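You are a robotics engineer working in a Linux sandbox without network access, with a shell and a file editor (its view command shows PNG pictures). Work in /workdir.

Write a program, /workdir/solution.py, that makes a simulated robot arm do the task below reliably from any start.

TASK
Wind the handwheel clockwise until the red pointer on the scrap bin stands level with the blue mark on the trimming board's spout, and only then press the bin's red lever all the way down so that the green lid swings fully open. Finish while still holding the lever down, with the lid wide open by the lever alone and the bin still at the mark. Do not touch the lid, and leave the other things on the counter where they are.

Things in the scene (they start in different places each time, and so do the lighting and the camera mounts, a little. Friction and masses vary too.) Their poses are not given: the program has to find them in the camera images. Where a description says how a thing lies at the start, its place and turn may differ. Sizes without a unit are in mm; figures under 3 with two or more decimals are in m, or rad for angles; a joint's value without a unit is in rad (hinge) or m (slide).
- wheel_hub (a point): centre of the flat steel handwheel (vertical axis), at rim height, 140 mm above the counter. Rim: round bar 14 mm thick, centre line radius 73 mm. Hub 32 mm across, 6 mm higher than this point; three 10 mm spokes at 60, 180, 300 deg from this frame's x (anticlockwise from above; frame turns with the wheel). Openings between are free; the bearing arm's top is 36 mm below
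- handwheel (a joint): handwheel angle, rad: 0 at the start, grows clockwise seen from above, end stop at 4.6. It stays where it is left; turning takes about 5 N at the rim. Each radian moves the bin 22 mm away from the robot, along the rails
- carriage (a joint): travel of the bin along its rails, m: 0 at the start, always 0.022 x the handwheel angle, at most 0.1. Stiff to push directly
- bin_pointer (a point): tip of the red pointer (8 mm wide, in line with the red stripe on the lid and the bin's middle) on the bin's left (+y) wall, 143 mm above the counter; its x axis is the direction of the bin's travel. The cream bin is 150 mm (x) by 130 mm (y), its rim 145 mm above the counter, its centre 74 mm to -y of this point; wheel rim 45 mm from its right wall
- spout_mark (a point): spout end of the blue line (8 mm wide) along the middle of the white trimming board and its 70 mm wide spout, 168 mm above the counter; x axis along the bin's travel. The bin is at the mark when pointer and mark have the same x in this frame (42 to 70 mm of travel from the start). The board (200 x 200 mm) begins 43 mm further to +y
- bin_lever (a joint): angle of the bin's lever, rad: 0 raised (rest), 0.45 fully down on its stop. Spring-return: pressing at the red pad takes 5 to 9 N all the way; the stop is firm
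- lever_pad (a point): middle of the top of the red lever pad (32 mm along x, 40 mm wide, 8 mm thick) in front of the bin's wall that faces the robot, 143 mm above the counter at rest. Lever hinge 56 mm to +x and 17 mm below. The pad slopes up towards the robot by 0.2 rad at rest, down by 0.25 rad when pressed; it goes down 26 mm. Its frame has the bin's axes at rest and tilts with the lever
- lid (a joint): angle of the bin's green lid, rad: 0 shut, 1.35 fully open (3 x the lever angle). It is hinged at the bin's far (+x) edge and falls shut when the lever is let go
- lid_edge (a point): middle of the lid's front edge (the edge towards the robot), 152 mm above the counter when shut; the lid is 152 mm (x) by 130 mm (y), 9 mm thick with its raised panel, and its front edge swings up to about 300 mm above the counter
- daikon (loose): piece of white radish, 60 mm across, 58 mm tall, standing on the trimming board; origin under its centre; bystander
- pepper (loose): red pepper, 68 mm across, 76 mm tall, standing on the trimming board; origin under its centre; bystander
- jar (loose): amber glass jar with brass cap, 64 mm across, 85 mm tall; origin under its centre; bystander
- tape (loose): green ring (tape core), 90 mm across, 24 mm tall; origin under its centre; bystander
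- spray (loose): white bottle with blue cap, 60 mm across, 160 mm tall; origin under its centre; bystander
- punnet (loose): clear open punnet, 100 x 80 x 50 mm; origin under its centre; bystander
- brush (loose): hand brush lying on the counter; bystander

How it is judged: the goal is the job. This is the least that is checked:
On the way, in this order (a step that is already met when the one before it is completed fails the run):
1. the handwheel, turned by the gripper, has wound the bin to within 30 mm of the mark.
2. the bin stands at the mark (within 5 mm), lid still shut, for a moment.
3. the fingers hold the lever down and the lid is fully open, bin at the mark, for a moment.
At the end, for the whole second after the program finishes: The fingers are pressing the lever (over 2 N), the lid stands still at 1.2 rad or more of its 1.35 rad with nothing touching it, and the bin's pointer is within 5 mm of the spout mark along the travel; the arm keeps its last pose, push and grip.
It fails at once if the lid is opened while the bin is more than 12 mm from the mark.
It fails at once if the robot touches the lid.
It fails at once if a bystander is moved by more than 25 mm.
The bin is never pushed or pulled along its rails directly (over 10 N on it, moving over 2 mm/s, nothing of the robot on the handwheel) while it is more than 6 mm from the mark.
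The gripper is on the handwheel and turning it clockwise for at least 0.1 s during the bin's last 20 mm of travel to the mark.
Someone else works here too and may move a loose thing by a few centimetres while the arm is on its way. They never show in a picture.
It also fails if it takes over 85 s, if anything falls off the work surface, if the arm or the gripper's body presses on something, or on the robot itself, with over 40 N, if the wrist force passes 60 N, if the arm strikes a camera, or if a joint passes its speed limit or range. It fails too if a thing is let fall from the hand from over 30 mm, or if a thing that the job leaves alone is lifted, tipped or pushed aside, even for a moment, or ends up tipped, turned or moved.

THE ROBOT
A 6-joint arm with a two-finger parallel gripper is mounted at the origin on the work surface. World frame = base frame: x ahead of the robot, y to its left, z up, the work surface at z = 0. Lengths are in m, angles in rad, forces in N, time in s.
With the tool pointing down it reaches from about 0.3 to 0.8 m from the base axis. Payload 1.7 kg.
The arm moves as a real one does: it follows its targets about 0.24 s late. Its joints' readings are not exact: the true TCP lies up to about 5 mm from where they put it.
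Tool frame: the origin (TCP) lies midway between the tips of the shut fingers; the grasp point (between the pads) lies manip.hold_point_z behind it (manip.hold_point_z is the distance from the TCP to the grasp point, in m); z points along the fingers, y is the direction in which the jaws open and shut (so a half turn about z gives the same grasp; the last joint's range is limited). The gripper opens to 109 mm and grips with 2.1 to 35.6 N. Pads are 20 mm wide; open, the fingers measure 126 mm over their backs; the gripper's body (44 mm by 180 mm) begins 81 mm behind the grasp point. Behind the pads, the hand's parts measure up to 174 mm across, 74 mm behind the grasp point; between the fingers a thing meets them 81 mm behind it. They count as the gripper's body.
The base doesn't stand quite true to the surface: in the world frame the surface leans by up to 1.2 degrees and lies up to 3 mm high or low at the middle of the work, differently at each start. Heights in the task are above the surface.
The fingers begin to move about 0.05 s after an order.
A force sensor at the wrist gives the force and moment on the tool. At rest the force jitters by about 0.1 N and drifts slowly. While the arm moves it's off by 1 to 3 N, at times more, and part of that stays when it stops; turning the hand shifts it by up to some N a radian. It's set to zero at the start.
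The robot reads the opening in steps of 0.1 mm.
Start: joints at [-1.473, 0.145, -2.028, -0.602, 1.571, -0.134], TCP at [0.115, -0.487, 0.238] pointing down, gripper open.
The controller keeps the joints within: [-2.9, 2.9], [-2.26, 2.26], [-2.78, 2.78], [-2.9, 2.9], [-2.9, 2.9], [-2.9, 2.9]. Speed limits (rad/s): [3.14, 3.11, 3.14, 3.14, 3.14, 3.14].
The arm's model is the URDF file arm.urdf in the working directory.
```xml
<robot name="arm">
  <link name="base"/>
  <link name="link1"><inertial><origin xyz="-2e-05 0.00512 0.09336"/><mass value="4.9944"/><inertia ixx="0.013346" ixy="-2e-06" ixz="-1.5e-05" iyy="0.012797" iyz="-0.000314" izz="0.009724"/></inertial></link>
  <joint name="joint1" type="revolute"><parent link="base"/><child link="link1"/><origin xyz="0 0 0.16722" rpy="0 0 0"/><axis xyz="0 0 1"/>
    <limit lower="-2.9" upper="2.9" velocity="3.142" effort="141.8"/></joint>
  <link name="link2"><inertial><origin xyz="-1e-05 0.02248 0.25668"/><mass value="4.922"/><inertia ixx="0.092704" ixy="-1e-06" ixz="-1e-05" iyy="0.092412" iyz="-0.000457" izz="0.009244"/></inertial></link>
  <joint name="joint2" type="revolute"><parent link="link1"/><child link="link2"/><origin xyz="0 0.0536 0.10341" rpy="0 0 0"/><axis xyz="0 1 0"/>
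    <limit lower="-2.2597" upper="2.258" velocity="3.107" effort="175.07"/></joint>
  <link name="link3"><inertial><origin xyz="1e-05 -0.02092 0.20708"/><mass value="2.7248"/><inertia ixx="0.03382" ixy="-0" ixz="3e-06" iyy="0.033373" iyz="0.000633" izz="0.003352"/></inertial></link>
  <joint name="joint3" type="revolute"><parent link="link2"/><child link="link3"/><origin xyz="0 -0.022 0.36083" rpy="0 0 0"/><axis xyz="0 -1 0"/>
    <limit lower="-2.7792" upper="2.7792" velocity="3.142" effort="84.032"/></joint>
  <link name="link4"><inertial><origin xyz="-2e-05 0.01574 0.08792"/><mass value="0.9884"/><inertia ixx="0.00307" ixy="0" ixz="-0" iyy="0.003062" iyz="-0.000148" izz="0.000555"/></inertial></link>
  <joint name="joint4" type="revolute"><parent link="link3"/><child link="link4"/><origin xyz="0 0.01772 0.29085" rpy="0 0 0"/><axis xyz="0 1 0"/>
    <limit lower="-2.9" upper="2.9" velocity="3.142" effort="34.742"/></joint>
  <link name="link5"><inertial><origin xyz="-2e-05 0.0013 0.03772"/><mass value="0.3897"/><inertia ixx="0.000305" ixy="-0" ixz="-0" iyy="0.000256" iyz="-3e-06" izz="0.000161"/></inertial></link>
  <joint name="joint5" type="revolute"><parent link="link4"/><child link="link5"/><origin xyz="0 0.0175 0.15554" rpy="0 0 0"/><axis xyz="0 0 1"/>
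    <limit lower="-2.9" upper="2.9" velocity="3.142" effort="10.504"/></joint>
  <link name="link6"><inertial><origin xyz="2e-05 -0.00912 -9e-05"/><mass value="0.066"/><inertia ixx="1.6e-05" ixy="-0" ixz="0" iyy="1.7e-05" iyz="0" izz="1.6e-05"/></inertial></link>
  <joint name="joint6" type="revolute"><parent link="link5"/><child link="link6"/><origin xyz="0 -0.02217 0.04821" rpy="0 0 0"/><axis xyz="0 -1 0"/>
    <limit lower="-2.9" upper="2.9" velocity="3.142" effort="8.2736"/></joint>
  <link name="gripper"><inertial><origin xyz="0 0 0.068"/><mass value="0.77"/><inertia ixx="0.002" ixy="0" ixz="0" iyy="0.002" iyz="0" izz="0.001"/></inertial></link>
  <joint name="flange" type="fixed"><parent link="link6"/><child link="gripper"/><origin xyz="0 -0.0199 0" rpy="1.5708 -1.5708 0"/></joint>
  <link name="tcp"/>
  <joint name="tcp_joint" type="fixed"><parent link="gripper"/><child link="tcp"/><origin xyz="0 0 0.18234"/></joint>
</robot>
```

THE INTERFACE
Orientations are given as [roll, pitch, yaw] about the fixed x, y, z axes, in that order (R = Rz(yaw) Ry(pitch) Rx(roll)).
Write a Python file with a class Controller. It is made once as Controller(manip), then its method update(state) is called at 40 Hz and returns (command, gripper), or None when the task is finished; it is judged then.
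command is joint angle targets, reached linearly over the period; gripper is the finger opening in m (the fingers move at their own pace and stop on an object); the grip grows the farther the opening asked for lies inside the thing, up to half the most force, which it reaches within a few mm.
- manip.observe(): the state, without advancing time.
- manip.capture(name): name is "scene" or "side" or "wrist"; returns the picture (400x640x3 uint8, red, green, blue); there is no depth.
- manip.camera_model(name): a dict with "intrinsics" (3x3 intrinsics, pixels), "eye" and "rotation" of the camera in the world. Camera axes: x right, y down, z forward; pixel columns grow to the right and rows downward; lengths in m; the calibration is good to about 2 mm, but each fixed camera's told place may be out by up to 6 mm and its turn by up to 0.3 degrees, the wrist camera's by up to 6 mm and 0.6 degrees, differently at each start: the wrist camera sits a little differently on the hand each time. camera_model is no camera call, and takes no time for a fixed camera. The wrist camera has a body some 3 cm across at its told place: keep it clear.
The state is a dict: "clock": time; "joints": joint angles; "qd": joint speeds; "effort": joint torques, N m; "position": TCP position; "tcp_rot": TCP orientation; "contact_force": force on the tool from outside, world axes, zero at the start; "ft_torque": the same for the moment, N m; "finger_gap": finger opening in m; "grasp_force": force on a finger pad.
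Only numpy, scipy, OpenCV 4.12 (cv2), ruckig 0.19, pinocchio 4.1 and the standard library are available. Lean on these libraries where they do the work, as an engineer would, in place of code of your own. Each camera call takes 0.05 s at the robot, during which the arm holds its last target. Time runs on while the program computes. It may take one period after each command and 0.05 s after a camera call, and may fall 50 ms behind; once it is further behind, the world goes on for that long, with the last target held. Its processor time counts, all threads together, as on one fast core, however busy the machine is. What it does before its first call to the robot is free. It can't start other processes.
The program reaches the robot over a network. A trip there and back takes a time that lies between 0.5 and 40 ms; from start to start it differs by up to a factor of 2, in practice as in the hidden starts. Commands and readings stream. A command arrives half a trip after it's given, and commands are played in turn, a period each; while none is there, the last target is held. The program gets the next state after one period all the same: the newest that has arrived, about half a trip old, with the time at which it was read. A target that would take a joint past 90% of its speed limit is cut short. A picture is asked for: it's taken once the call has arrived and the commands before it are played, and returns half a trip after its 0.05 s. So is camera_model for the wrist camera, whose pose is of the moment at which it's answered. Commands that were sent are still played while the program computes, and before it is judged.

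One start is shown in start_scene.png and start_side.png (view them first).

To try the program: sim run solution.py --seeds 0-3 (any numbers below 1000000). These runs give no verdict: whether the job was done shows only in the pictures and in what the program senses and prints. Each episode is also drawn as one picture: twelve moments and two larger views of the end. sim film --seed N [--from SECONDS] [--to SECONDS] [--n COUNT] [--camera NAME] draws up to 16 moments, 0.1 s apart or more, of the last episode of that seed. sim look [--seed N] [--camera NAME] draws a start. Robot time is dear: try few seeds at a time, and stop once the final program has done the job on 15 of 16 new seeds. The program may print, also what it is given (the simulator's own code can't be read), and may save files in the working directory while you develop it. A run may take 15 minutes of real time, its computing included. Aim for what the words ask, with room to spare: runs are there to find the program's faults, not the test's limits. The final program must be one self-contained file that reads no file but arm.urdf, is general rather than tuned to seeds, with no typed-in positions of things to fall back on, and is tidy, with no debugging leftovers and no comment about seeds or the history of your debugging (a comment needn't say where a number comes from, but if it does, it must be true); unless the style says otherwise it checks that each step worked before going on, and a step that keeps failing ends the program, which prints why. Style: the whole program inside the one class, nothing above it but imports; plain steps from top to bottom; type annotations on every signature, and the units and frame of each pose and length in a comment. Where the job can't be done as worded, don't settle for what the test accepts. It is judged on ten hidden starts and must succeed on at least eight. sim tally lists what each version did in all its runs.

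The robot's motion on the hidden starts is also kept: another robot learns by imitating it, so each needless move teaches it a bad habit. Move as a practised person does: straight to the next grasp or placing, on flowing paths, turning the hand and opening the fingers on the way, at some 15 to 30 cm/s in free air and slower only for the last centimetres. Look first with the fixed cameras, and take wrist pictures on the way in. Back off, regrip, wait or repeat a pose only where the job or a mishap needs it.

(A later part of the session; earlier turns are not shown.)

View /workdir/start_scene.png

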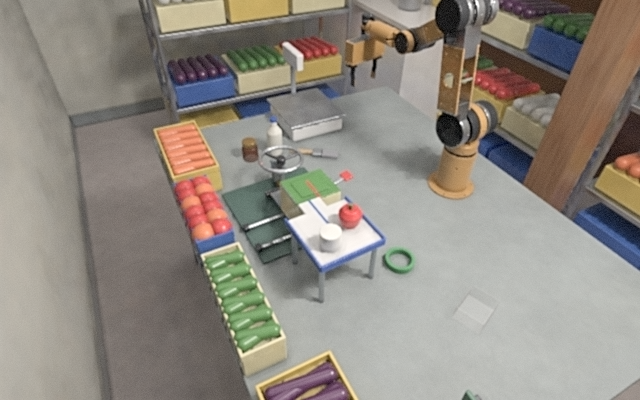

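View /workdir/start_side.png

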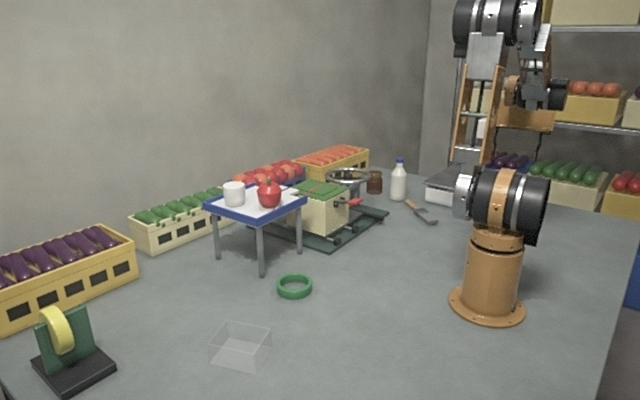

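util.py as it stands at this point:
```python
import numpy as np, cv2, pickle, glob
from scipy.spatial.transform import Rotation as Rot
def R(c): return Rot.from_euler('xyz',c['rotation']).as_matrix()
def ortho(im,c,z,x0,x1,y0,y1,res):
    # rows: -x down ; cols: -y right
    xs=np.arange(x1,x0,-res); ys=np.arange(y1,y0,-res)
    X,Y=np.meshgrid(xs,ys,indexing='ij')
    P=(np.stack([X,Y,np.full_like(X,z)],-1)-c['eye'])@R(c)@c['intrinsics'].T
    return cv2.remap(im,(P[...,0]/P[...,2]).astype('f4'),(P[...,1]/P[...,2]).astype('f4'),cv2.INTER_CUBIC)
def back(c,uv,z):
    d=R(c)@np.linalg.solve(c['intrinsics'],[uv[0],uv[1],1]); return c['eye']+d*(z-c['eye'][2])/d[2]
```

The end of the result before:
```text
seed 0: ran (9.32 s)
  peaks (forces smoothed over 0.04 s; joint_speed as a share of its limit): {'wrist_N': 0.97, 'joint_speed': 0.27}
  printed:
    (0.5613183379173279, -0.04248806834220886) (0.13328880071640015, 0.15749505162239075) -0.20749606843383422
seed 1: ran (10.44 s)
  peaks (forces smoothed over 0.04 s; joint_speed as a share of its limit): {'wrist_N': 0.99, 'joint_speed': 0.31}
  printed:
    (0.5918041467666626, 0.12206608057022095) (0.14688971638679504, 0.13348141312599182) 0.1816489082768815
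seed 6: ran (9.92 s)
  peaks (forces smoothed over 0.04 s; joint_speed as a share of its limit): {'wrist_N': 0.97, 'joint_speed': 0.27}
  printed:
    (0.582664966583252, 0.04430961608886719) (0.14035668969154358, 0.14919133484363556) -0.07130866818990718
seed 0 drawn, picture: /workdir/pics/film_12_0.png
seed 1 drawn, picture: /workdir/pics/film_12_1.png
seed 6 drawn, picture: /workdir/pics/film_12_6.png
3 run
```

```bash
cd /workdir; python3 -c "
from util import *
rows=[]
for f in sorted(glob.glob('data/p_*')):
    d=pickle.load(open(f,'rb'))
    rows.append(np.hstack([p['im'] for p in d['pics'] if p['name']=='wrist' and p['tag'] in('wheel','wheel_low','pad')]))
    for p in d['pics']: print(p['tag'],p['name'],[round(p[k]['clock'],3) for k in 'abc'],p['a']['position'].round(4),p['b']['position'].round(4))
cv2.imwrite('/tmp/m.png',np.vstack(rows)[:,:,::-1])
for st,p,q in d['log'][40:130:4]: print(round(st['clock'],3),p[:3].round(4),st['position'].round(4),st['contact_force'].round(1))
"
```

View /tmp/m.png

View /workdir/pics/film_12_0.png

```text
start scene [0.0, 0.058, 0.058] [ 0.1148 -0.4862  0.2377] [ 0.1148 -0.4862  0.2377]
start wrist [0.058, 0.117, 0.125] [ 0.1148 -0.4862  0.2377] [ 0.1148 -0.4862  0.2377]
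wheel_mov wrist [3.225, 3.292, 3.292] [ 0.575  -0.2524  0.2304] [ 0.5765 -0.2517  0.2303]
wheel wrist [3.892, 3.95, 3.958] [ 0.5788 -0.2506  0.2301] [ 0.5788 -0.2506  0.23  ]
wheel scene [3.958, 4.017, 4.017] [ 0.5788 -0.2506  0.2301] [ 0.5788 -0.2506  0.23  ]
wheel_low wrist [5.117, 5.183, 5.192] [ 0.579  -0.2506  0.1907] [ 0.5789 -0.2506  0.1905]
fast wrist [6.567, 6.633, 6.642] [ 0.4703 -0.151   0.224 ] [ 0.4651 -0.1329  0.2233]
pad_mov wrist [7.167, 7.225, 7.233] [ 0.4332 -0.0298  0.2182] [ 0.4314 -0.0247  0.2179]
pad wrist [7.833, 7.892, 7.9] [ 0.4292 -0.0149  0.2199] [ 0.4292 -0.0148  0.22  ]
pad side [7.9, 7.958, 7.958] [ 0.4292 -0.0148  0.22  ] [ 0.4292 -0.0148  0.22  ]
pad scene [7.958, 8.017, 8.017] [ 0.4292 -0.0148  0.22  ] [ 0.4292 -0.0148  0.22  ]
start scene [0.0, 0.058, 0.058] [ 0.1148 -0.4862  0.2377] [ 0.1148 -0.4862  0.2377]
start wrist [0.058, 0.125, 0.133] [ 0.1148 -0.4862  0.2377] [ 0.1148 -0.4862  0.2377]
wheel_mov wrist [3.783, 3.842, 3.858] [ 0.6256 -0.1611  0.2303] [ 0.6265 -0.1606  0.2302]
wheel wrist [4.458, 4.525, 4.533] [ 0.6282 -0.1595  0.23  ] [ 0.6282 -0.1595  0.23  ]
wheel scene [4.533, 4.6, 4.6] [ 0.6282 -0.1595  0.23  ] [ 0.6282 -0.1595  0.23  ]
wheel_low wrist [5.7, 5.758, 5.775] [ 0.6284 -0.1595  0.1907] [ 0.6284 -0.1595  0.1905]
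fast wrist [7.15, 7.217, 7.225] [ 0.5082 -0.076   0.2248] [ 0.5005 -0.0586  0.2241]
pad_mov wrist [7.75, 7.817, 7.825] [0.4547 0.0393 0.2191] [0.452  0.0448 0.2188]
pad wrist [8.425, 8.483, 8.5] [0.4481 0.0537 0.22  ] [0.4481 0.0538 0.22  ]
pad side [8.5, 8.558, 8.558] [0.4481 0.0538 0.22  ] [0.4481 0.0538 0.22  ]
pad scene [8.558, 8.617, 8.617] [0.4481 0.0538 0.22  ] [0.448  0.0539 0.22  ]
start scene [0.0, 0.058, 0.058] [ 0.1148 -0.4862  0.2377] [ 0.1148 -0.4862  0.2377]
start wrist [0.058, 0.117, 0.117] [ 0.1148 -0.4862  0.2377] [ 0.1148 -0.4862  0.2377]
wheel_mov wrist [4.367, 4.425, 4.433] [ 0.685  -0.0652  0.2303] [ 0.6857 -0.0647  0.2303]
wheel wrist [5.033, 5.1, 5.108] [ 0.6869 -0.0638  0.23  ] [ 0.6869 -0.0638  0.23  ]
wheel scene [5.108, 5.158, 5.158] [ 0.6869 -0.0638  0.23  ] [ 0.6869 -0.0638  0.23  ]
wheel_low wrist [6.258, 6.317, 6.325] [ 0.6871 -0.0638  0.1907] [ 0.687  -0.0638  0.1905]
fast wrist [7.7, 7.767, 7.775] [ 0.5497 -0.0134  0.2245] [0.5379 0.0015 0.2239]
pad_mov wrist [8.3, 8.358, 8.367] [0.4692 0.0851 0.2191] [0.4656 0.0892 0.2189]
pad wrist [8.967, 9.025, 9.033] [0.4592 0.0975 0.22  ] [0.4591 0.0975 0.22  ]
pad side [9.033, 9.092, 9.092] [0.4591 0.0975 0.22  ] [0.4591 0.0976 0.22  ]
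pad scene [9.092, 9.142, 9.142] [0.4591 0.0976 0.22  ] [0.4591 0.0976 0.22  ]
1.117 [ 0.1689 -0.4463  0.2369] [ 0.1409 -0.4671  0.2373] [-0.3  0.  -0.4]
1.217 [ 0.1833 -0.4356  0.2367] [ 0.1507 -0.46    0.2372] [-0.1  0.2  0.1]
1.317 [ 0.1994 -0.4237  0.2365] [ 0.1622 -0.4516  0.2371] [0. 0. 1.]
1.417 [ 0.2172 -0.4106  0.2363] [ 0.1755 -0.4419  0.237 ] [ 0.7  0.3 -0.2]
1.517 [ 0.2366 -0.3963  0.236 ] [ 0.1905 -0.431   0.2368] [ 0.3 -0.2  0.3]
1.617 [ 0.2573 -0.381   0.2358] [ 0.2072 -0.4188  0.2367] [-0.5  1.9 -0.8]
1.717 [ 0.2793 -0.3648  0.2355] [ 0.2255 -0.4055  0.2365] [-0.3  0.2 -0.3]
1.817 [ 0.3023 -0.3478  0.2352] [ 0.2452 -0.3911  0.2363] [0.5 1.4 0.7]
1.917 [ 0.3262 -0.3302  0.2348] [ 0.2662 -0.3757  0.2361] [0.6 0.8 0.9]
2.017 [ 0.3507 -0.312   0.2345] [ 0.2883 -0.3593  0.2361] [ 0.3  0.8 -0.6]
2.117 [ 0.3757 -0.2936  0.2342] [ 0.3104 -0.3408  0.2357] [ 0.1  1.5 -0.5]
2.217 [ 0.4009 -0.275   0.2338] [ 0.3338 -0.3229  0.2352] [ 1.7  1.3 -0.8]
2.317 [ 0.4261 -0.2564  0.2335] [ 0.3583 -0.3051  0.2352] [1.7 1.7 0.5]
2.417 [ 0.4511 -0.2379  0.2332] [ 0.3833 -0.2873  0.2353] [0.9 0.4 0.9]
2.517 [ 0.4756 -0.2198  0.2328] [ 0.4088 -0.2694  0.2358] [0.7 2.  1.5]
2.617 [ 0.4995 -0.2022  0.2325] [ 0.4343 -0.2516  0.2363] [1.9 2.1 1.6]
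2.717 [ 0.5225 -0.1852  0.2322] [ 0.4589 -0.2333  0.236 ] [1.3 1.  0.4]
2.817 [ 0.5445 -0.169   0.2319] [ 0.483  -0.2154  0.2357] [0.3 1.6 1. ]
2.917 [ 0.5652 -0.1537  0.2316] [ 0.5064 -0.1979  0.2355] [ 0.3  1.6 -0.3]
3.017 [ 0.5845 -0.1394  0.2314] [ 0.5289 -0.1811  0.2352] [ 1.2  2.2 -0.2]
3.117 [ 0.6024 -0.1263  0.2311] [ 0.5503 -0.1651  0.235 ] [1.9 2.1 0.3]
3.217 [ 0.6185 -0.1143  0.2309] [ 0.5705 -0.15    0.2347] [ 1.5  3.1 -0.6]
3.317 [ 0.6329 -0.1037  0.2307] [ 0.5892 -0.136   0.2344] [ 0.6  2.9 -0.4]
```

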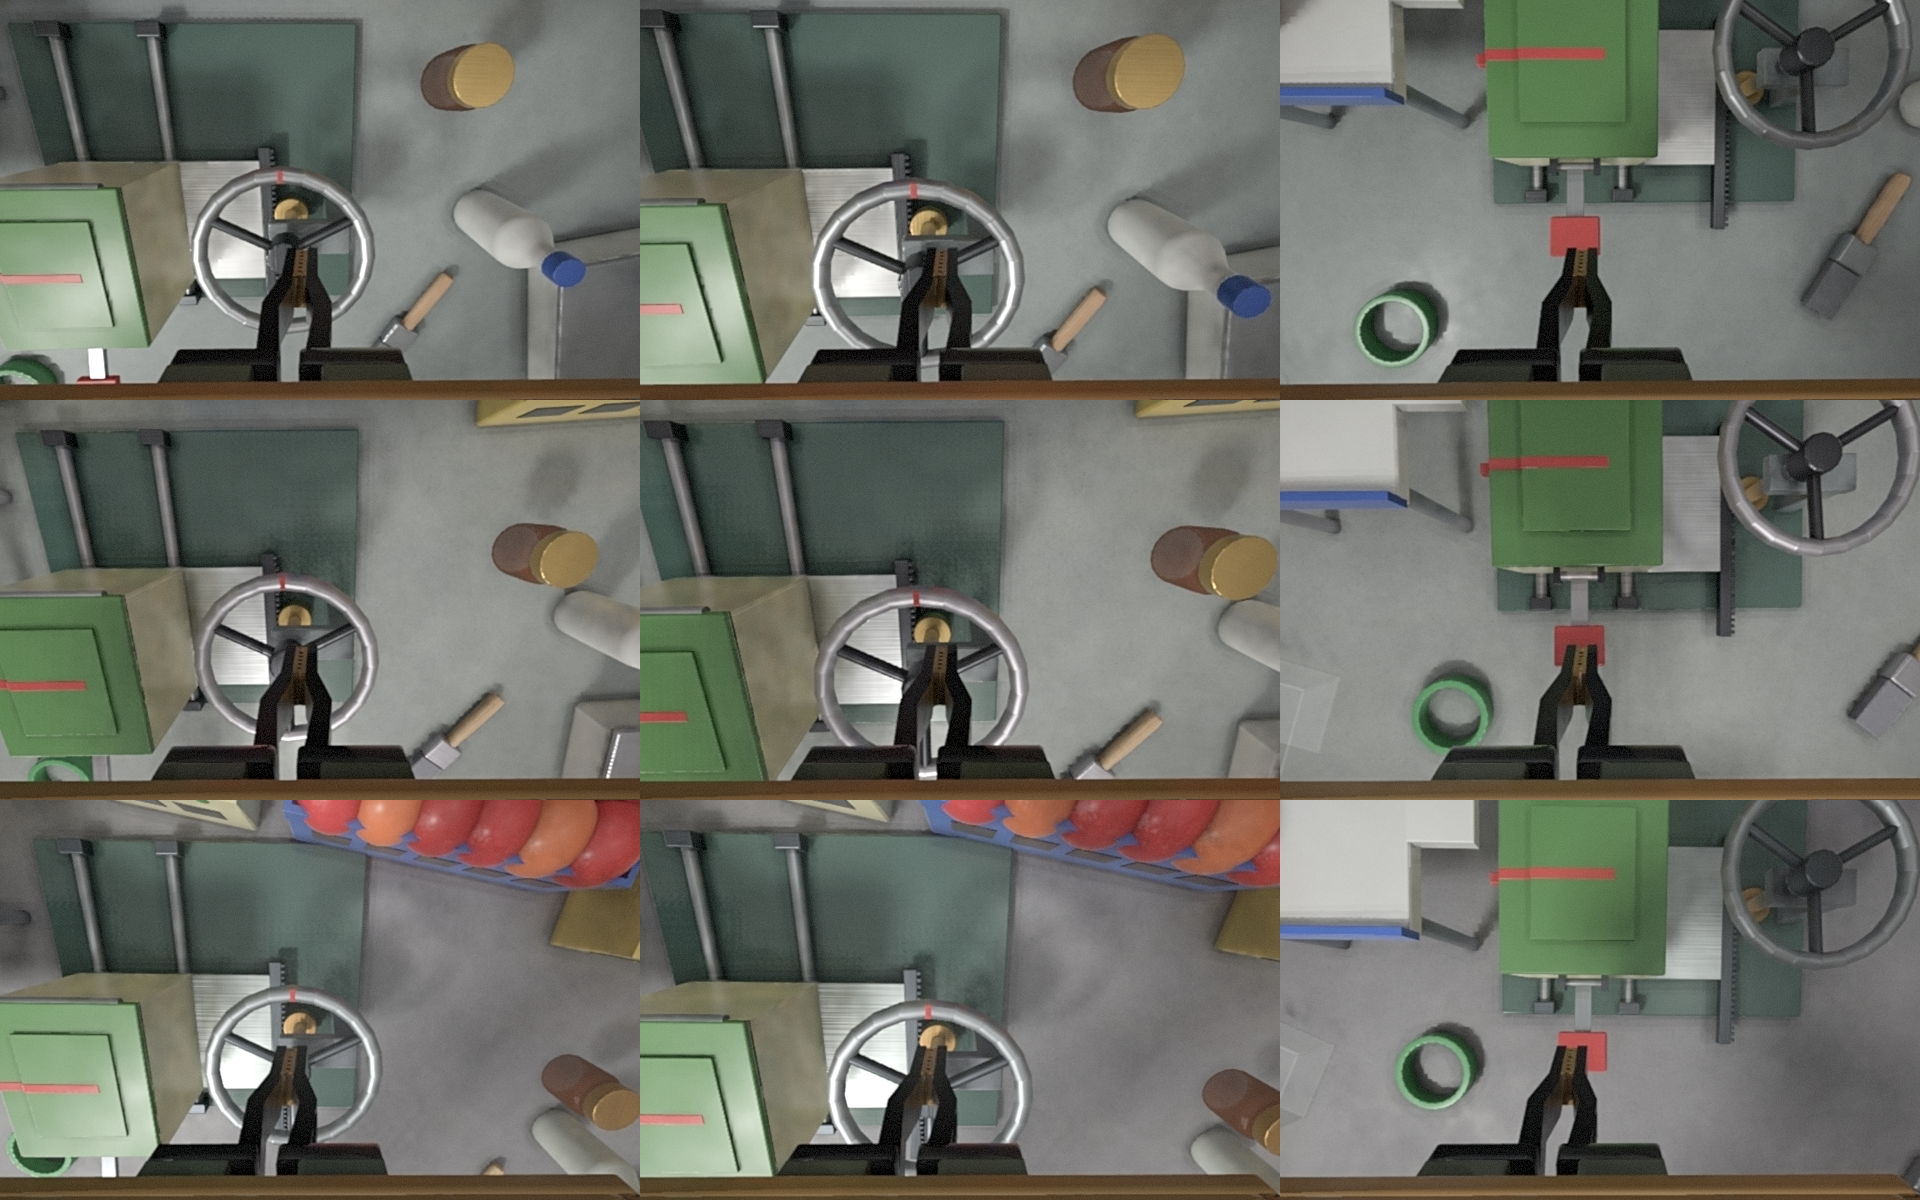

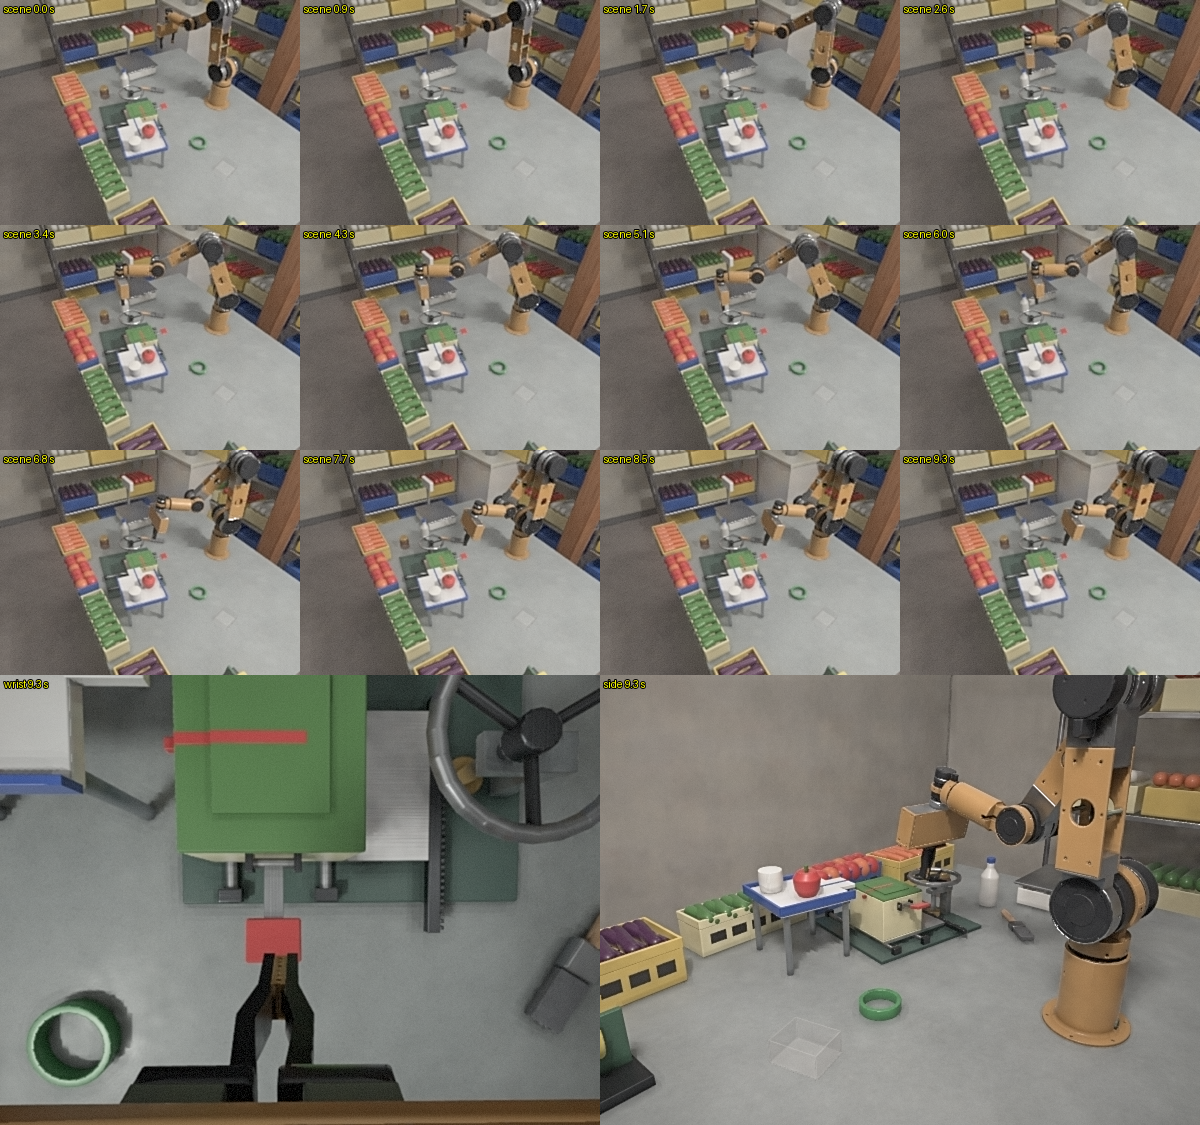

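```bash
cd /workdir; python3 -c "
from util import *
o=[]
for f in sorted(glob.glob('data/s_*')):
    d=pickle.load(open(f,'rb')); im=d['wrist'][0]; st=d['st'];c=d['wrist'][1];Rt=Rot.from_euler('xyz',st['tcp_rot']).as_matrix()
    z=cv2.resize(im,None,fx=5,fy=5,interpolation=cv2.INTER_CUBIC)
    for y in(-.0544,.0544):
      for x in (-.01,.01):
        for zz in (0,-.023):
          p=c['intrinsics']@R(c).T@(st['position']+Rt@[x,y,zz]-c['eye']); p=p[:2]/p[2]
          cv2.circle(z,tuple(int(v) for v in (p+.5)*5),3,(0,255,0),-1)
    o.append(np.hstack([z[225*5:325*5,140*5:235*5],z[225*5:325*5,375*5:470*5]]))
    print(im[290,170],im[270,197],im[230,250])
m=np.vstack([np.hstack(o[i:i+2]) for i in (0,2,4,6)])
cv2.imwrite('/tmp/m.png',m[:,:,::-1])
"
```

View /tmp/m.png

```text
[25 23 20] [67 57 49] [124 126 126]
[26 25 24] [68 57 49] [125 127 127]
[23 24 23] [56 47 36] [106 109 107]
[23 23 23] [76 64 51] [129 130 128]
[24 25 24] [74 61 50] [128 130 129]
[42 42 41] [103  84  62] [119 121 117]
[36 30 24] [89 81 76] [132 130 131]
[42 42 43] [124 102  77] [121 125 124]
```

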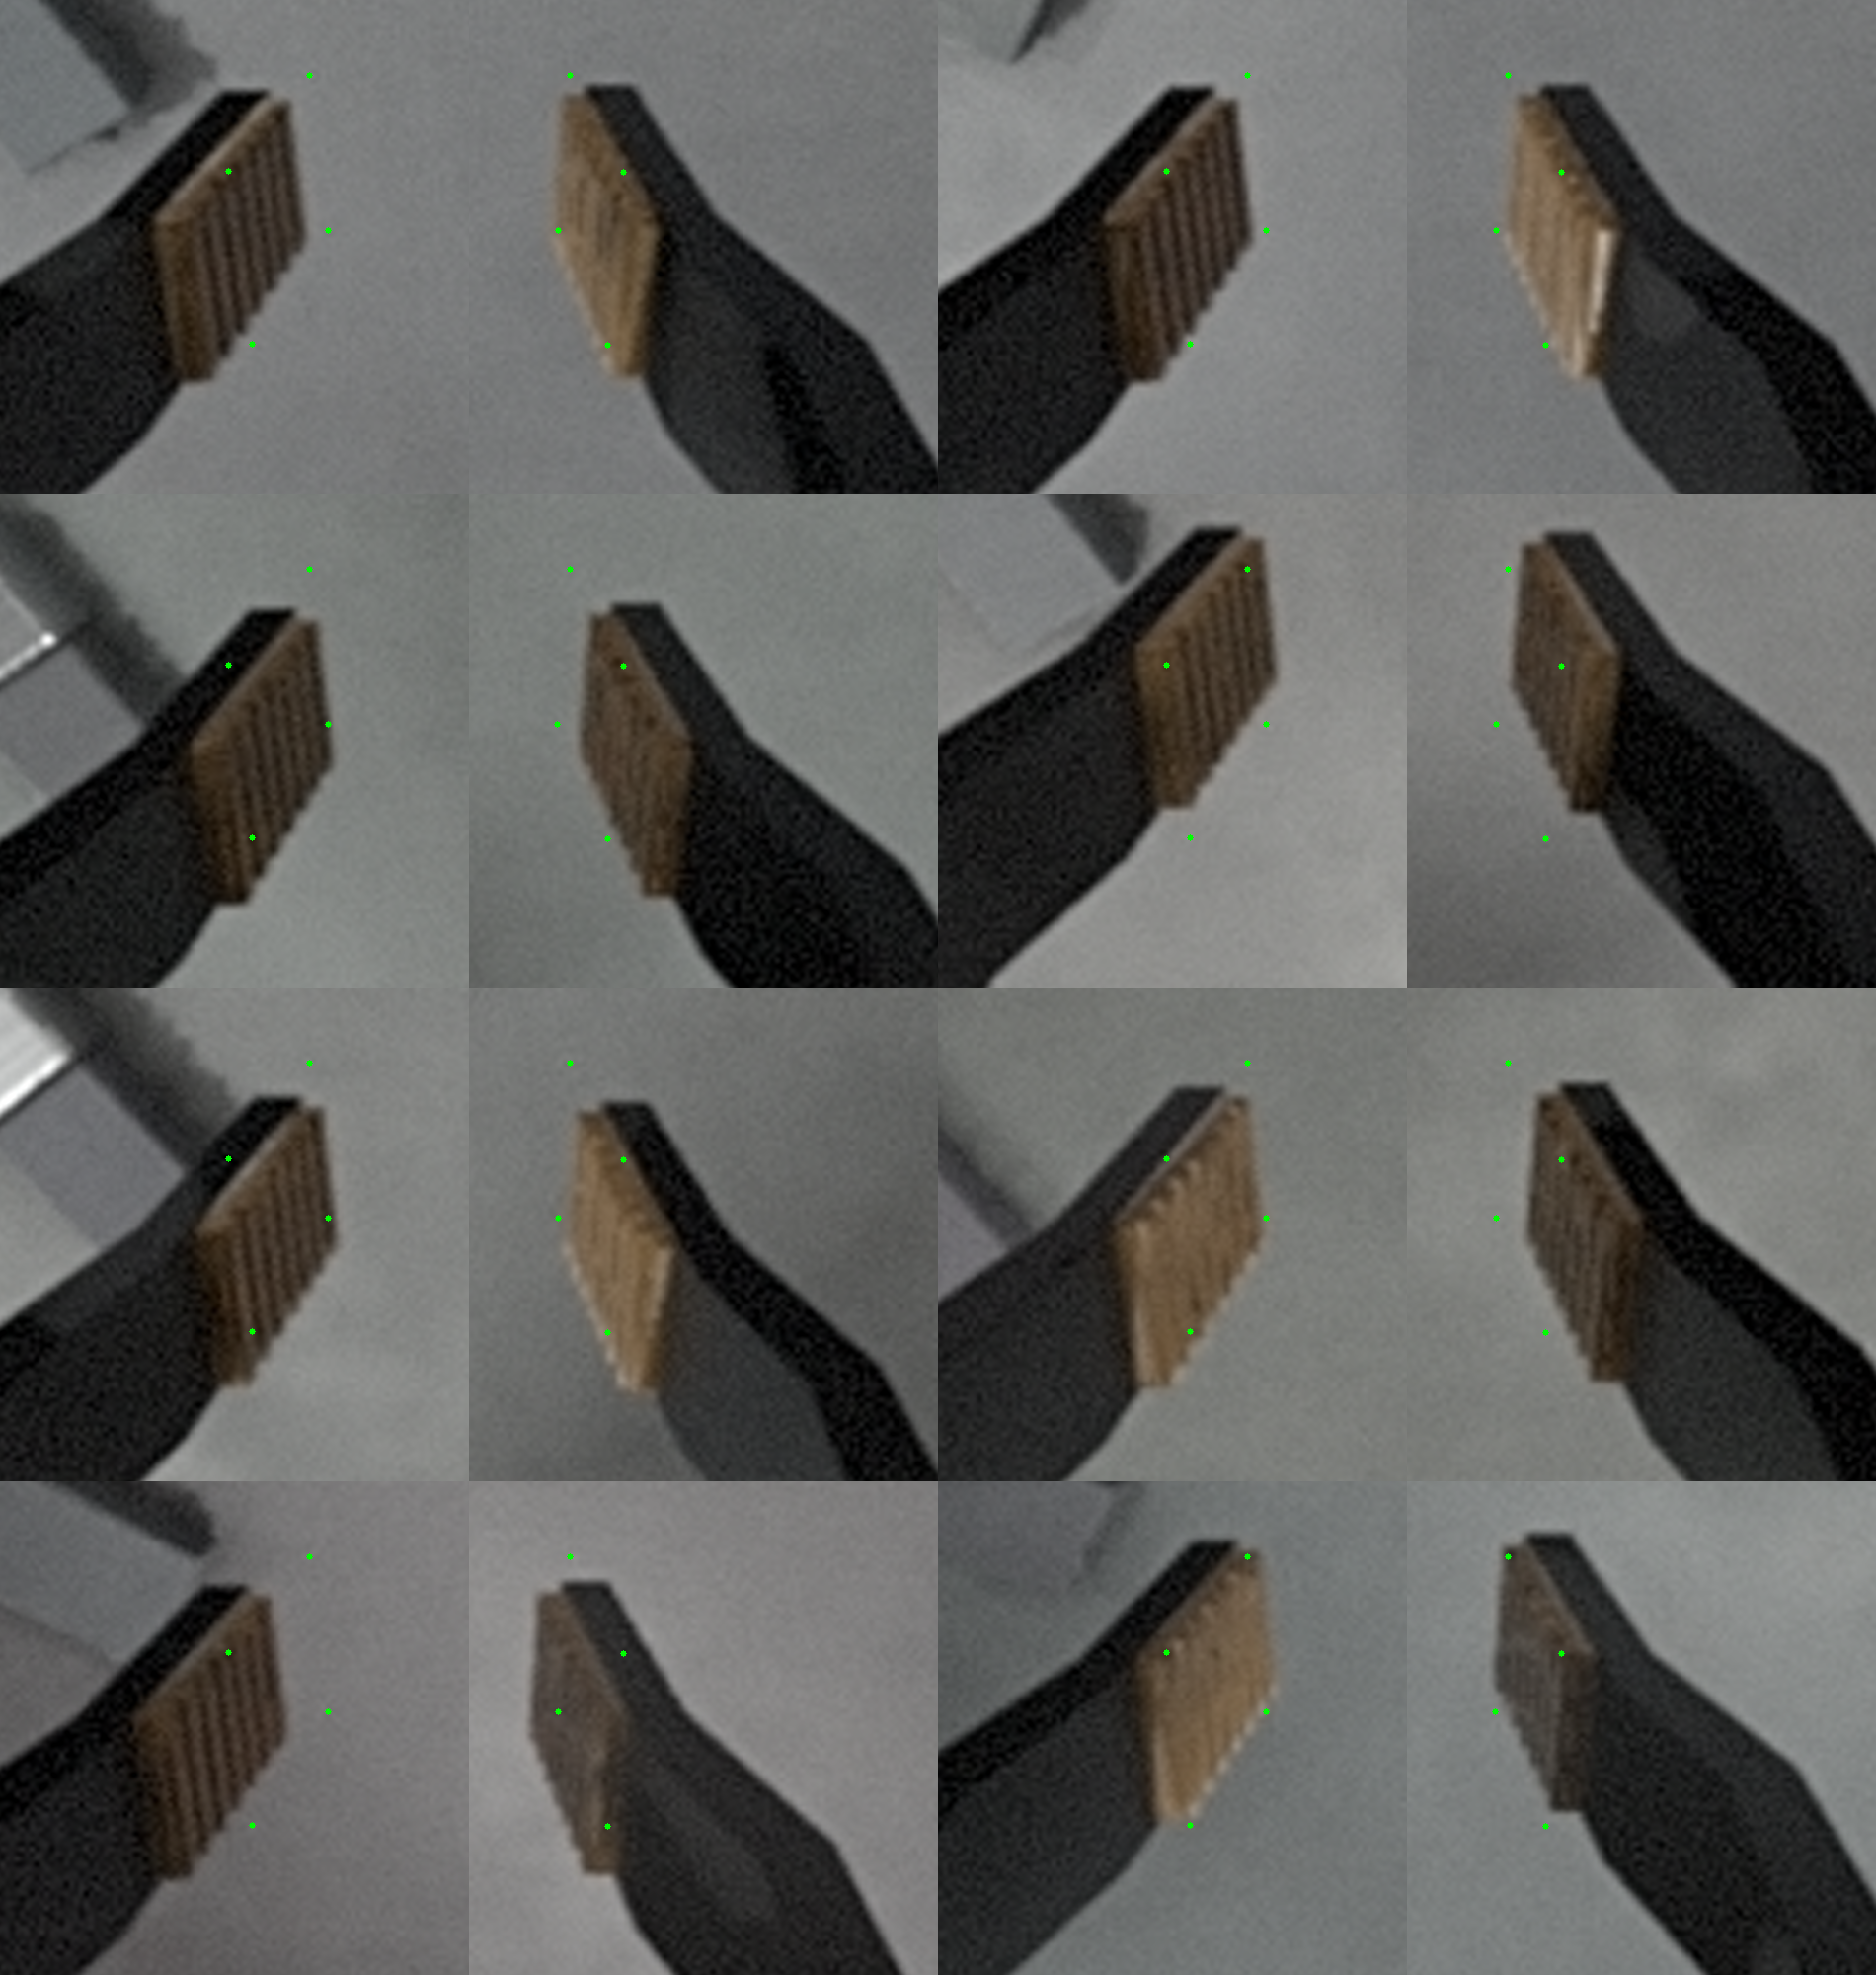

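```bash
cd /workdir; cat > perc.py <<'E'
import cv2, numpy as np
from scipy.spatial.transform import Rotation
class P:
    STRIPE_Z=0.155; MARK_Z=0.168; WHEEL_Z=0.140; PAD_Z=0.143
    @staticmethod
    def turn(yaw): return Rotation.from_euler("z", yaw).as_matrix()
    def top_view(self, shot, origin, yaw, xs, ys):
        grid = np.stack(np.broadcast_arrays(xs[:, None], ys[None, :], 0.0), axis=-1)
        rays = (origin + grid @ self.turn(yaw).T - shot["eye"]) @ shot["axes"] @ shot["intrinsics"].T
        pixels = (rays[..., :2] / rays[..., 2:]).astype(np.float32)
        return cv2.remap(shot["image"], pixels, None, cv2.INTER_LINEAR, borderMode=cv2.BORDER_REPLICATE).astype(np.float32)
    def find_line(self, shot, origin, yaw, x_range, y_range, channel, against):
        xs, ys = np.arange(*x_range, 0.001), np.arange(*y_range, 0.002)
        view = cv2.GaussianBlur(self.top_view(shot, origin, yaw, xs, ys), (0, 0), 1.0)
        colour = (view[..., channel] - view[..., against]) / (view[..., channel] + view[..., against] + 10.0)
        colour = cv2.morphologyEx(colour, cv2.MORPH_TOPHAT, np.ones((21, 1), np.uint8))
        peak = colour.max(axis=0)
        near = np.abs(xs[:, None] - xs[colour.argmax(axis=0)]) < 0.009
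        weight = np.clip(colour - 0.4 * peak, 0.0, None) * near
        points = np.c_[xs @ weight / (weight.sum(axis=0) + 1e-9), ys][peak > 0.1]
        if len(points) < 12: return None
        dx, dy, x0, y0 = cv2.fitLine(1000*points.astype(np.float32), cv2.DIST_L1, 0, 0.01, 0.01).ravel()
        points = points[np.abs(points[:, 0] - x0/1000 - dx / dy * (points[:, 1] - y0/1000)) < 0.0015]
        if len(points) < 12: return None
        slope = np.polyfit(points[:, 1], points[:, 0], 1)[0]
        self.dbg=(len(points),len(ys),round(float(np.median(peak)),2))
        return origin + self.turn(yaw) @ np.r_[points.mean(axis=0), 0.0], yaw - np.arctan(slope)
    def find_bin(self, shot):
        xs, ys = np.arange(0.25, 0.85, 0.002), np.arange(-0.4, 0.4, 0.002)
        red, green, blue = cv2.split(cv2.GaussianBlur(self.top_view(shot, np.array([0, 0, 0.152]), 0.0, xs, ys), (0, 0), 1.5))
        mask = ((green - np.maximum(red, blue) > 0.1 * green) & (red > blue)).astype(np.uint8)
        mask = cv2.morphologyEx(mask, cv2.MORPH_OPEN, np.ones((7, 7), np.uint8))
        out=[]
        for outline in cv2.findContours(mask, cv2.RETR_EXTERNAL, cv2.CHAIN_APPROX_SIMPLE)[0]:
            centre, sides, angle = cv2.minAreaRect(np.c_[xs[outline[:, 0, 1]], ys[outline[:, 0, 0]]].astype(np.float32))
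            if abs(min(sides) - 0.13) < 0.025 and abs(max(sides) - 0.152) < 0.025:
                out.append((np.r_[centre, 0.0], np.radians((angle + 45) % 90 - 45),sides))
        return out
    def calibrate(self, image, K, eye, axes, gap):
        grey = image.max(axis=2).astype(np.float32)
        rows=[];rhs=[];self.dbg=[]
        for side in (-1, 1):
            tip = np.array([0.010, side * (gap / 2 + 0.0085), 0.0])
            project = lambda p: (lambda r: r[..., :2] / r[..., 2:])((p - eye) @ axes @ K.T)
            told = project(tip)
            outline = project(tip + np.array([[0, 0, 0], [0, -side * 0.0055, 0], [0, -side * 0.0055, -0.02], [0, 0, -0.02]]))
            patch = np.full((17*8, 17*8), 255, np.uint8)
            cv2.fillConvexPoly(patch, np.round((outline - told + 8.5) * 8-.5).astype(np.int32), 0)
            patch = cv2.resize(patch, (17, 17), interpolation=cv2.INTER_AREA).astype(np.float32)
            u, v = np.round(told).astype(int)
            score = cv2.matchTemplate(grey[v - 28:v + 29, u - 28:u + 29], patch, cv2.TM_CCOEFF_NORMED)
            score = cv2.resize(score, None, fx=5, fy=5, interpolation=cv2.INTER_CUBIC)
            _, best, _, at = cv2.minMaxLoc(score)
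            seen = np.array([u, v]) + (np.array(at) - 2) / 5 - 20
            self.dbg.append((round(best,2),seen))
            ray = axes @ np.linalg.solve(K, np.r_[seen, 1.0]); ray/=np.linalg.norm(ray)
            across = np.eye(3) - np.outer(ray, ray)
            rows.append(across); rhs.append(across @ tip)
        return np.linalg.solve(sum(rows), sum(rhs))
    def find_wheel(self, shot, guess):
        span = np.arange(-0.12, 0.1205, 0.001)
        view = cv2.GaussianBlur(np.log(self.top_view(shot, guess, 0.0, span, span) + 20.0), (0, 0), 0.8)
        gx, gy = (cv2.Sobel(view, cv2.CV_32F, *order, scale=0.125) for order in ((0, 1), (1, 0)))
        xx, xy, yy = (gx * gx).sum(axis=2), (gx * gy).sum(axis=2), (gy * gy).sum(axis=2)
        edges = np.dstack([xx - yy, 2 * xy]) / (xx + yy + 0.002)[..., None]
        def edge_fit(x, y, normal):
            x,y=np.broadcast_arrays(x,y)
            got = cv2.remap(edges, (y+120).astype(np.float32).reshape(-1,x.shape[-1]), (x+120).astype(np.float32).reshape(-1,x.shape[-1]), cv2.INTER_LINEAR).reshape(*x.shape,2)
            return (got[..., 0] * np.cos(2 * normal) + got[..., 1] * np.sin(2 * normal)).mean(axis=-1)
        angles = np.tile(np.linspace(0, 2 * np.pi, 48, endpoint=False), 2)
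        radii = np.repeat([66.0, 80.0], 48)
        best = np.array([0.0, 0.0, 1.0])
        for step, count, scales in ((2.0, 13, 0.02*np.arange(-2,3)), (0.5, 4, 0.004*np.arange(-4,5))):
            shifts = step * np.arange(-count, count + 1)
            tries = best + np.stack(np.meshgrid(shifts, shifts, scales), axis=-1).reshape(-1, 3)
            score = edge_fit(tries[:, :1] + tries[:, 2:] * radii * np.cos(angles), tries[:, 1:2] + tries[:, 2:] * radii * np.sin(angles), angles)
            best = tries[score.argmax()]
        turns = np.radians(np.arange(120.0))
        arm, along, aside = (a.ravel() for a in np.meshgrid(np.radians([0, 120, 240]), np.arange(24.0, 62.0, 2.0), [-5.0, 5.0]))
        heading = turns[:, None] + arm
        sp = edge_fit(best[0] + along * np.cos(heading) - aside * np.sin(heading), best[1] + along * np.sin(heading) + aside * np.cos(heading), heading + np.pi / 2)
        hub = shot["eye"] + (guess + np.r_[best[:2] / 1000, 0.0] - shot["eye"]) / best[2]
        far=np.abs((turns-turns[sp.argmax()]+np.pi/3)%(2*np.pi/3)-np.pi/3)>.3
        self.dbg=(best,score.max().round(2),sp.max().round(2),sp[far].max().round(2))
        return hub, turns[sp.argmax()]
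E
cat > t1.py <<'E'
from util import *
from perc import P
import time
np.set_printoptions(precision=4,suppress=True,linewidth=200)
p=P()
def shot(im,c): return dict(image=im,eye=c['eye'],axes=R(c),intrinsics=c['intrinsics'])
def lines(s,c,yaw,xr=(-.015,.09)):
    a=p.find_line(s,np.r_[c[:2],p.STRIPE_Z],yaw,(-.03,.03),(-.02,.045),0,1);d=p.dbg
    b=p.find_line(s,np.r_[c[:2],p.MARK_Z],yaw,xr,(.085,.19),2,0)
    return a,b,d,p.dbg
mounts={}
for f in sorted(glob.glob('data/s_*')):
    d=pickle.load(open(f,'rb')); s=shot(*d['scene']); t=time.time()
    o=p.find_bin(s); c,yaw,sides=o[0]
    a,b,d1,d2=lines(s,c,yaw)
    print(f,len(o),c,np.array(sides),'yaw',np.array([yaw,a[1],b[1]]),'gap',(p.turn(b[1]).T@(b[0]-a[0])),d1,d2,round(time.time()-t,3))
    st=d['st'];im,c=d['wrist'];Rt=Rot.from_euler('xyz',st['tcp_rot']).as_matrix()
    e=Rt.T@(c['eye']-st['position']);ax=Rt.T@R(c)
    e2=p.calibrate(im,c['intrinsics'],e,ax,st['finger_gap']); print('    cal',(e2-e)*1000,p.dbg)
    mounts[f[7:]]=(e2,ax,a,b)
for f in sorted(glob.glob('data/p_*')):
    d=pickle.load(open(f,'rb')); e,ax,a0,b0=mounts[f[7:]]; print(f,a0)
    c=np.r_[d['ce'],0];yaw=b0[1]
    for q in d['pics'][2:]:
      if q['name']!='wrist': continue
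      for k in ('ab' if 'mov' in q['tag'] or q['tag']=='fast' else 'b'):
        st=q[k];Rt=Rot.from_euler('xyz',st['tcp_rot']).as_matrix()
        s=dict(image=q['im'],eye=st['position']+Rt@e,axes=Rt@ax,intrinsics=q['cam']['intrinsics'])
        t=time.time();h,sp=p.find_wheel(s,c+p.turn(yaw)@[.02,-.19,.14]);t=time.time()-t
        dbg=p.dbg
        a=p.find_line(s,np.r_[c[:2],p.STRIPE_Z],yaw,(-.03,.03),(-.02,.045),0,1)
        print('  ',q['tag'],k,h,p.turn(yaw).T@(h-c),round(np.degrees(sp-yaw)),dbg[1:],round(t,3),a and (p.turn(yaw).T@(a[0]-c),round(a[1],3)))
E
python3 t1.py
```

```text
Traceback (most recent call last):
  File "/workdir/t1.py", line 16, in <module>
    print(f,len(o),c,np.array(sides),'yaw',np.array([yaw,a[1],b[1]]),'gap',(p.turn(b[1]).T@(b[0]-a[0])),d1,d2,round(time.time()-t,3))
                                                              ~^^^
TypeError: 'NoneType' object is not subscriptable
```

```bash
cd /workdir; cat > t0.py <<'E'
from util import *
from perc import P
p=P();o=[]
for f in sorted(glob.glob('data/s_*')):
    d=pickle.load(open(f,'rb'));im,c=d['scene']; s=dict(image=im,eye=c['eye'],axes=R(c),intrinsics=c['intrinsics'])
    r=p.find_bin(s);c,yaw,sd=r[0];print(r)
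    v=p.top_view(s,np.r_[c[:2],.168],yaw,np.arange(-.1,.11,.001),np.arange(-.1,.22,.001))
    print(v[100:190:2,215].astype(int)[:,[0,2]].T) if len(o)<1 else 0
    o.append(cv2.resize(v,None,fx=1.5,fy=1.5))
cv2.imwrite('/tmp/m.png',np.vstack([np.hstack(o[:4]),np.hstack(o[4:])])[:,:,::-1])
E
python3 t0.py
```

View /tmp/m.png

```text
[(array([0.55683595, 0.01547278, 0.        ]), np.float64(-0.046477487344062866), (0.1489088088274002, 0.15662139654159546))]
[[146 137 126 116 111 108 109 110 109 104 121 153 197 224 236 235 233 231
  229 229 229 228 228 230 230 227 213 184 145 124 138 177 210 225 228 228
  228 229 229 229 231 231 230 231 232]
 [116 108  98  89  85  83  85  86  86  83 100 134 179 208 220 220 218 217
  215 215 215 215 216 219 223 225 218 195 163 144 157 192 218 227 224 219
  216 215 214 215 216 216 215 216 217]]
[(array([0.56300002, 0.127     , 0.        ]), np.float64(0.0), (0.1379999965429306, 0.15000000596046448))]
[(array([ 0.5612942 , -0.04282355,  0.        ]), np.float64(-0.24497872919615446), (0.13679009675979614, 0.1668645292520523))]
[(array([0.60728037, 0.09723093, 0.        ]), np.float64(-0.09647380943644743), (0.13292740285396576, 0.15694421529769897))]
[(array([0.55955887, 0.0783022 , 0.        ]), np.float64(-0.1370661102455987), (0.1357492208480835, 0.15877263247966766))]
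[(array([0.58203781, 0.04236006, 0.        ]), np.float64(-0.027771177531237288), (0.15055306255817413, 0.1548846960067749))]
[(array([0.59167379, 0.12275326, 0.        ]), np.float64(0.1839431549769575), (0.15108191967010498, 0.1358548104763031))]
[(array([0.61449963, 0.06455938, 0.        ]), np.float64(-0.1347713974923319), (0.1418544501066208, 0.15670165419578552))]
[ WARN:0@0.596] global loadsave.cpp:1063 imwrite_ Unsupported depth image for selected encoder is fallbacked to CV_8U.
```

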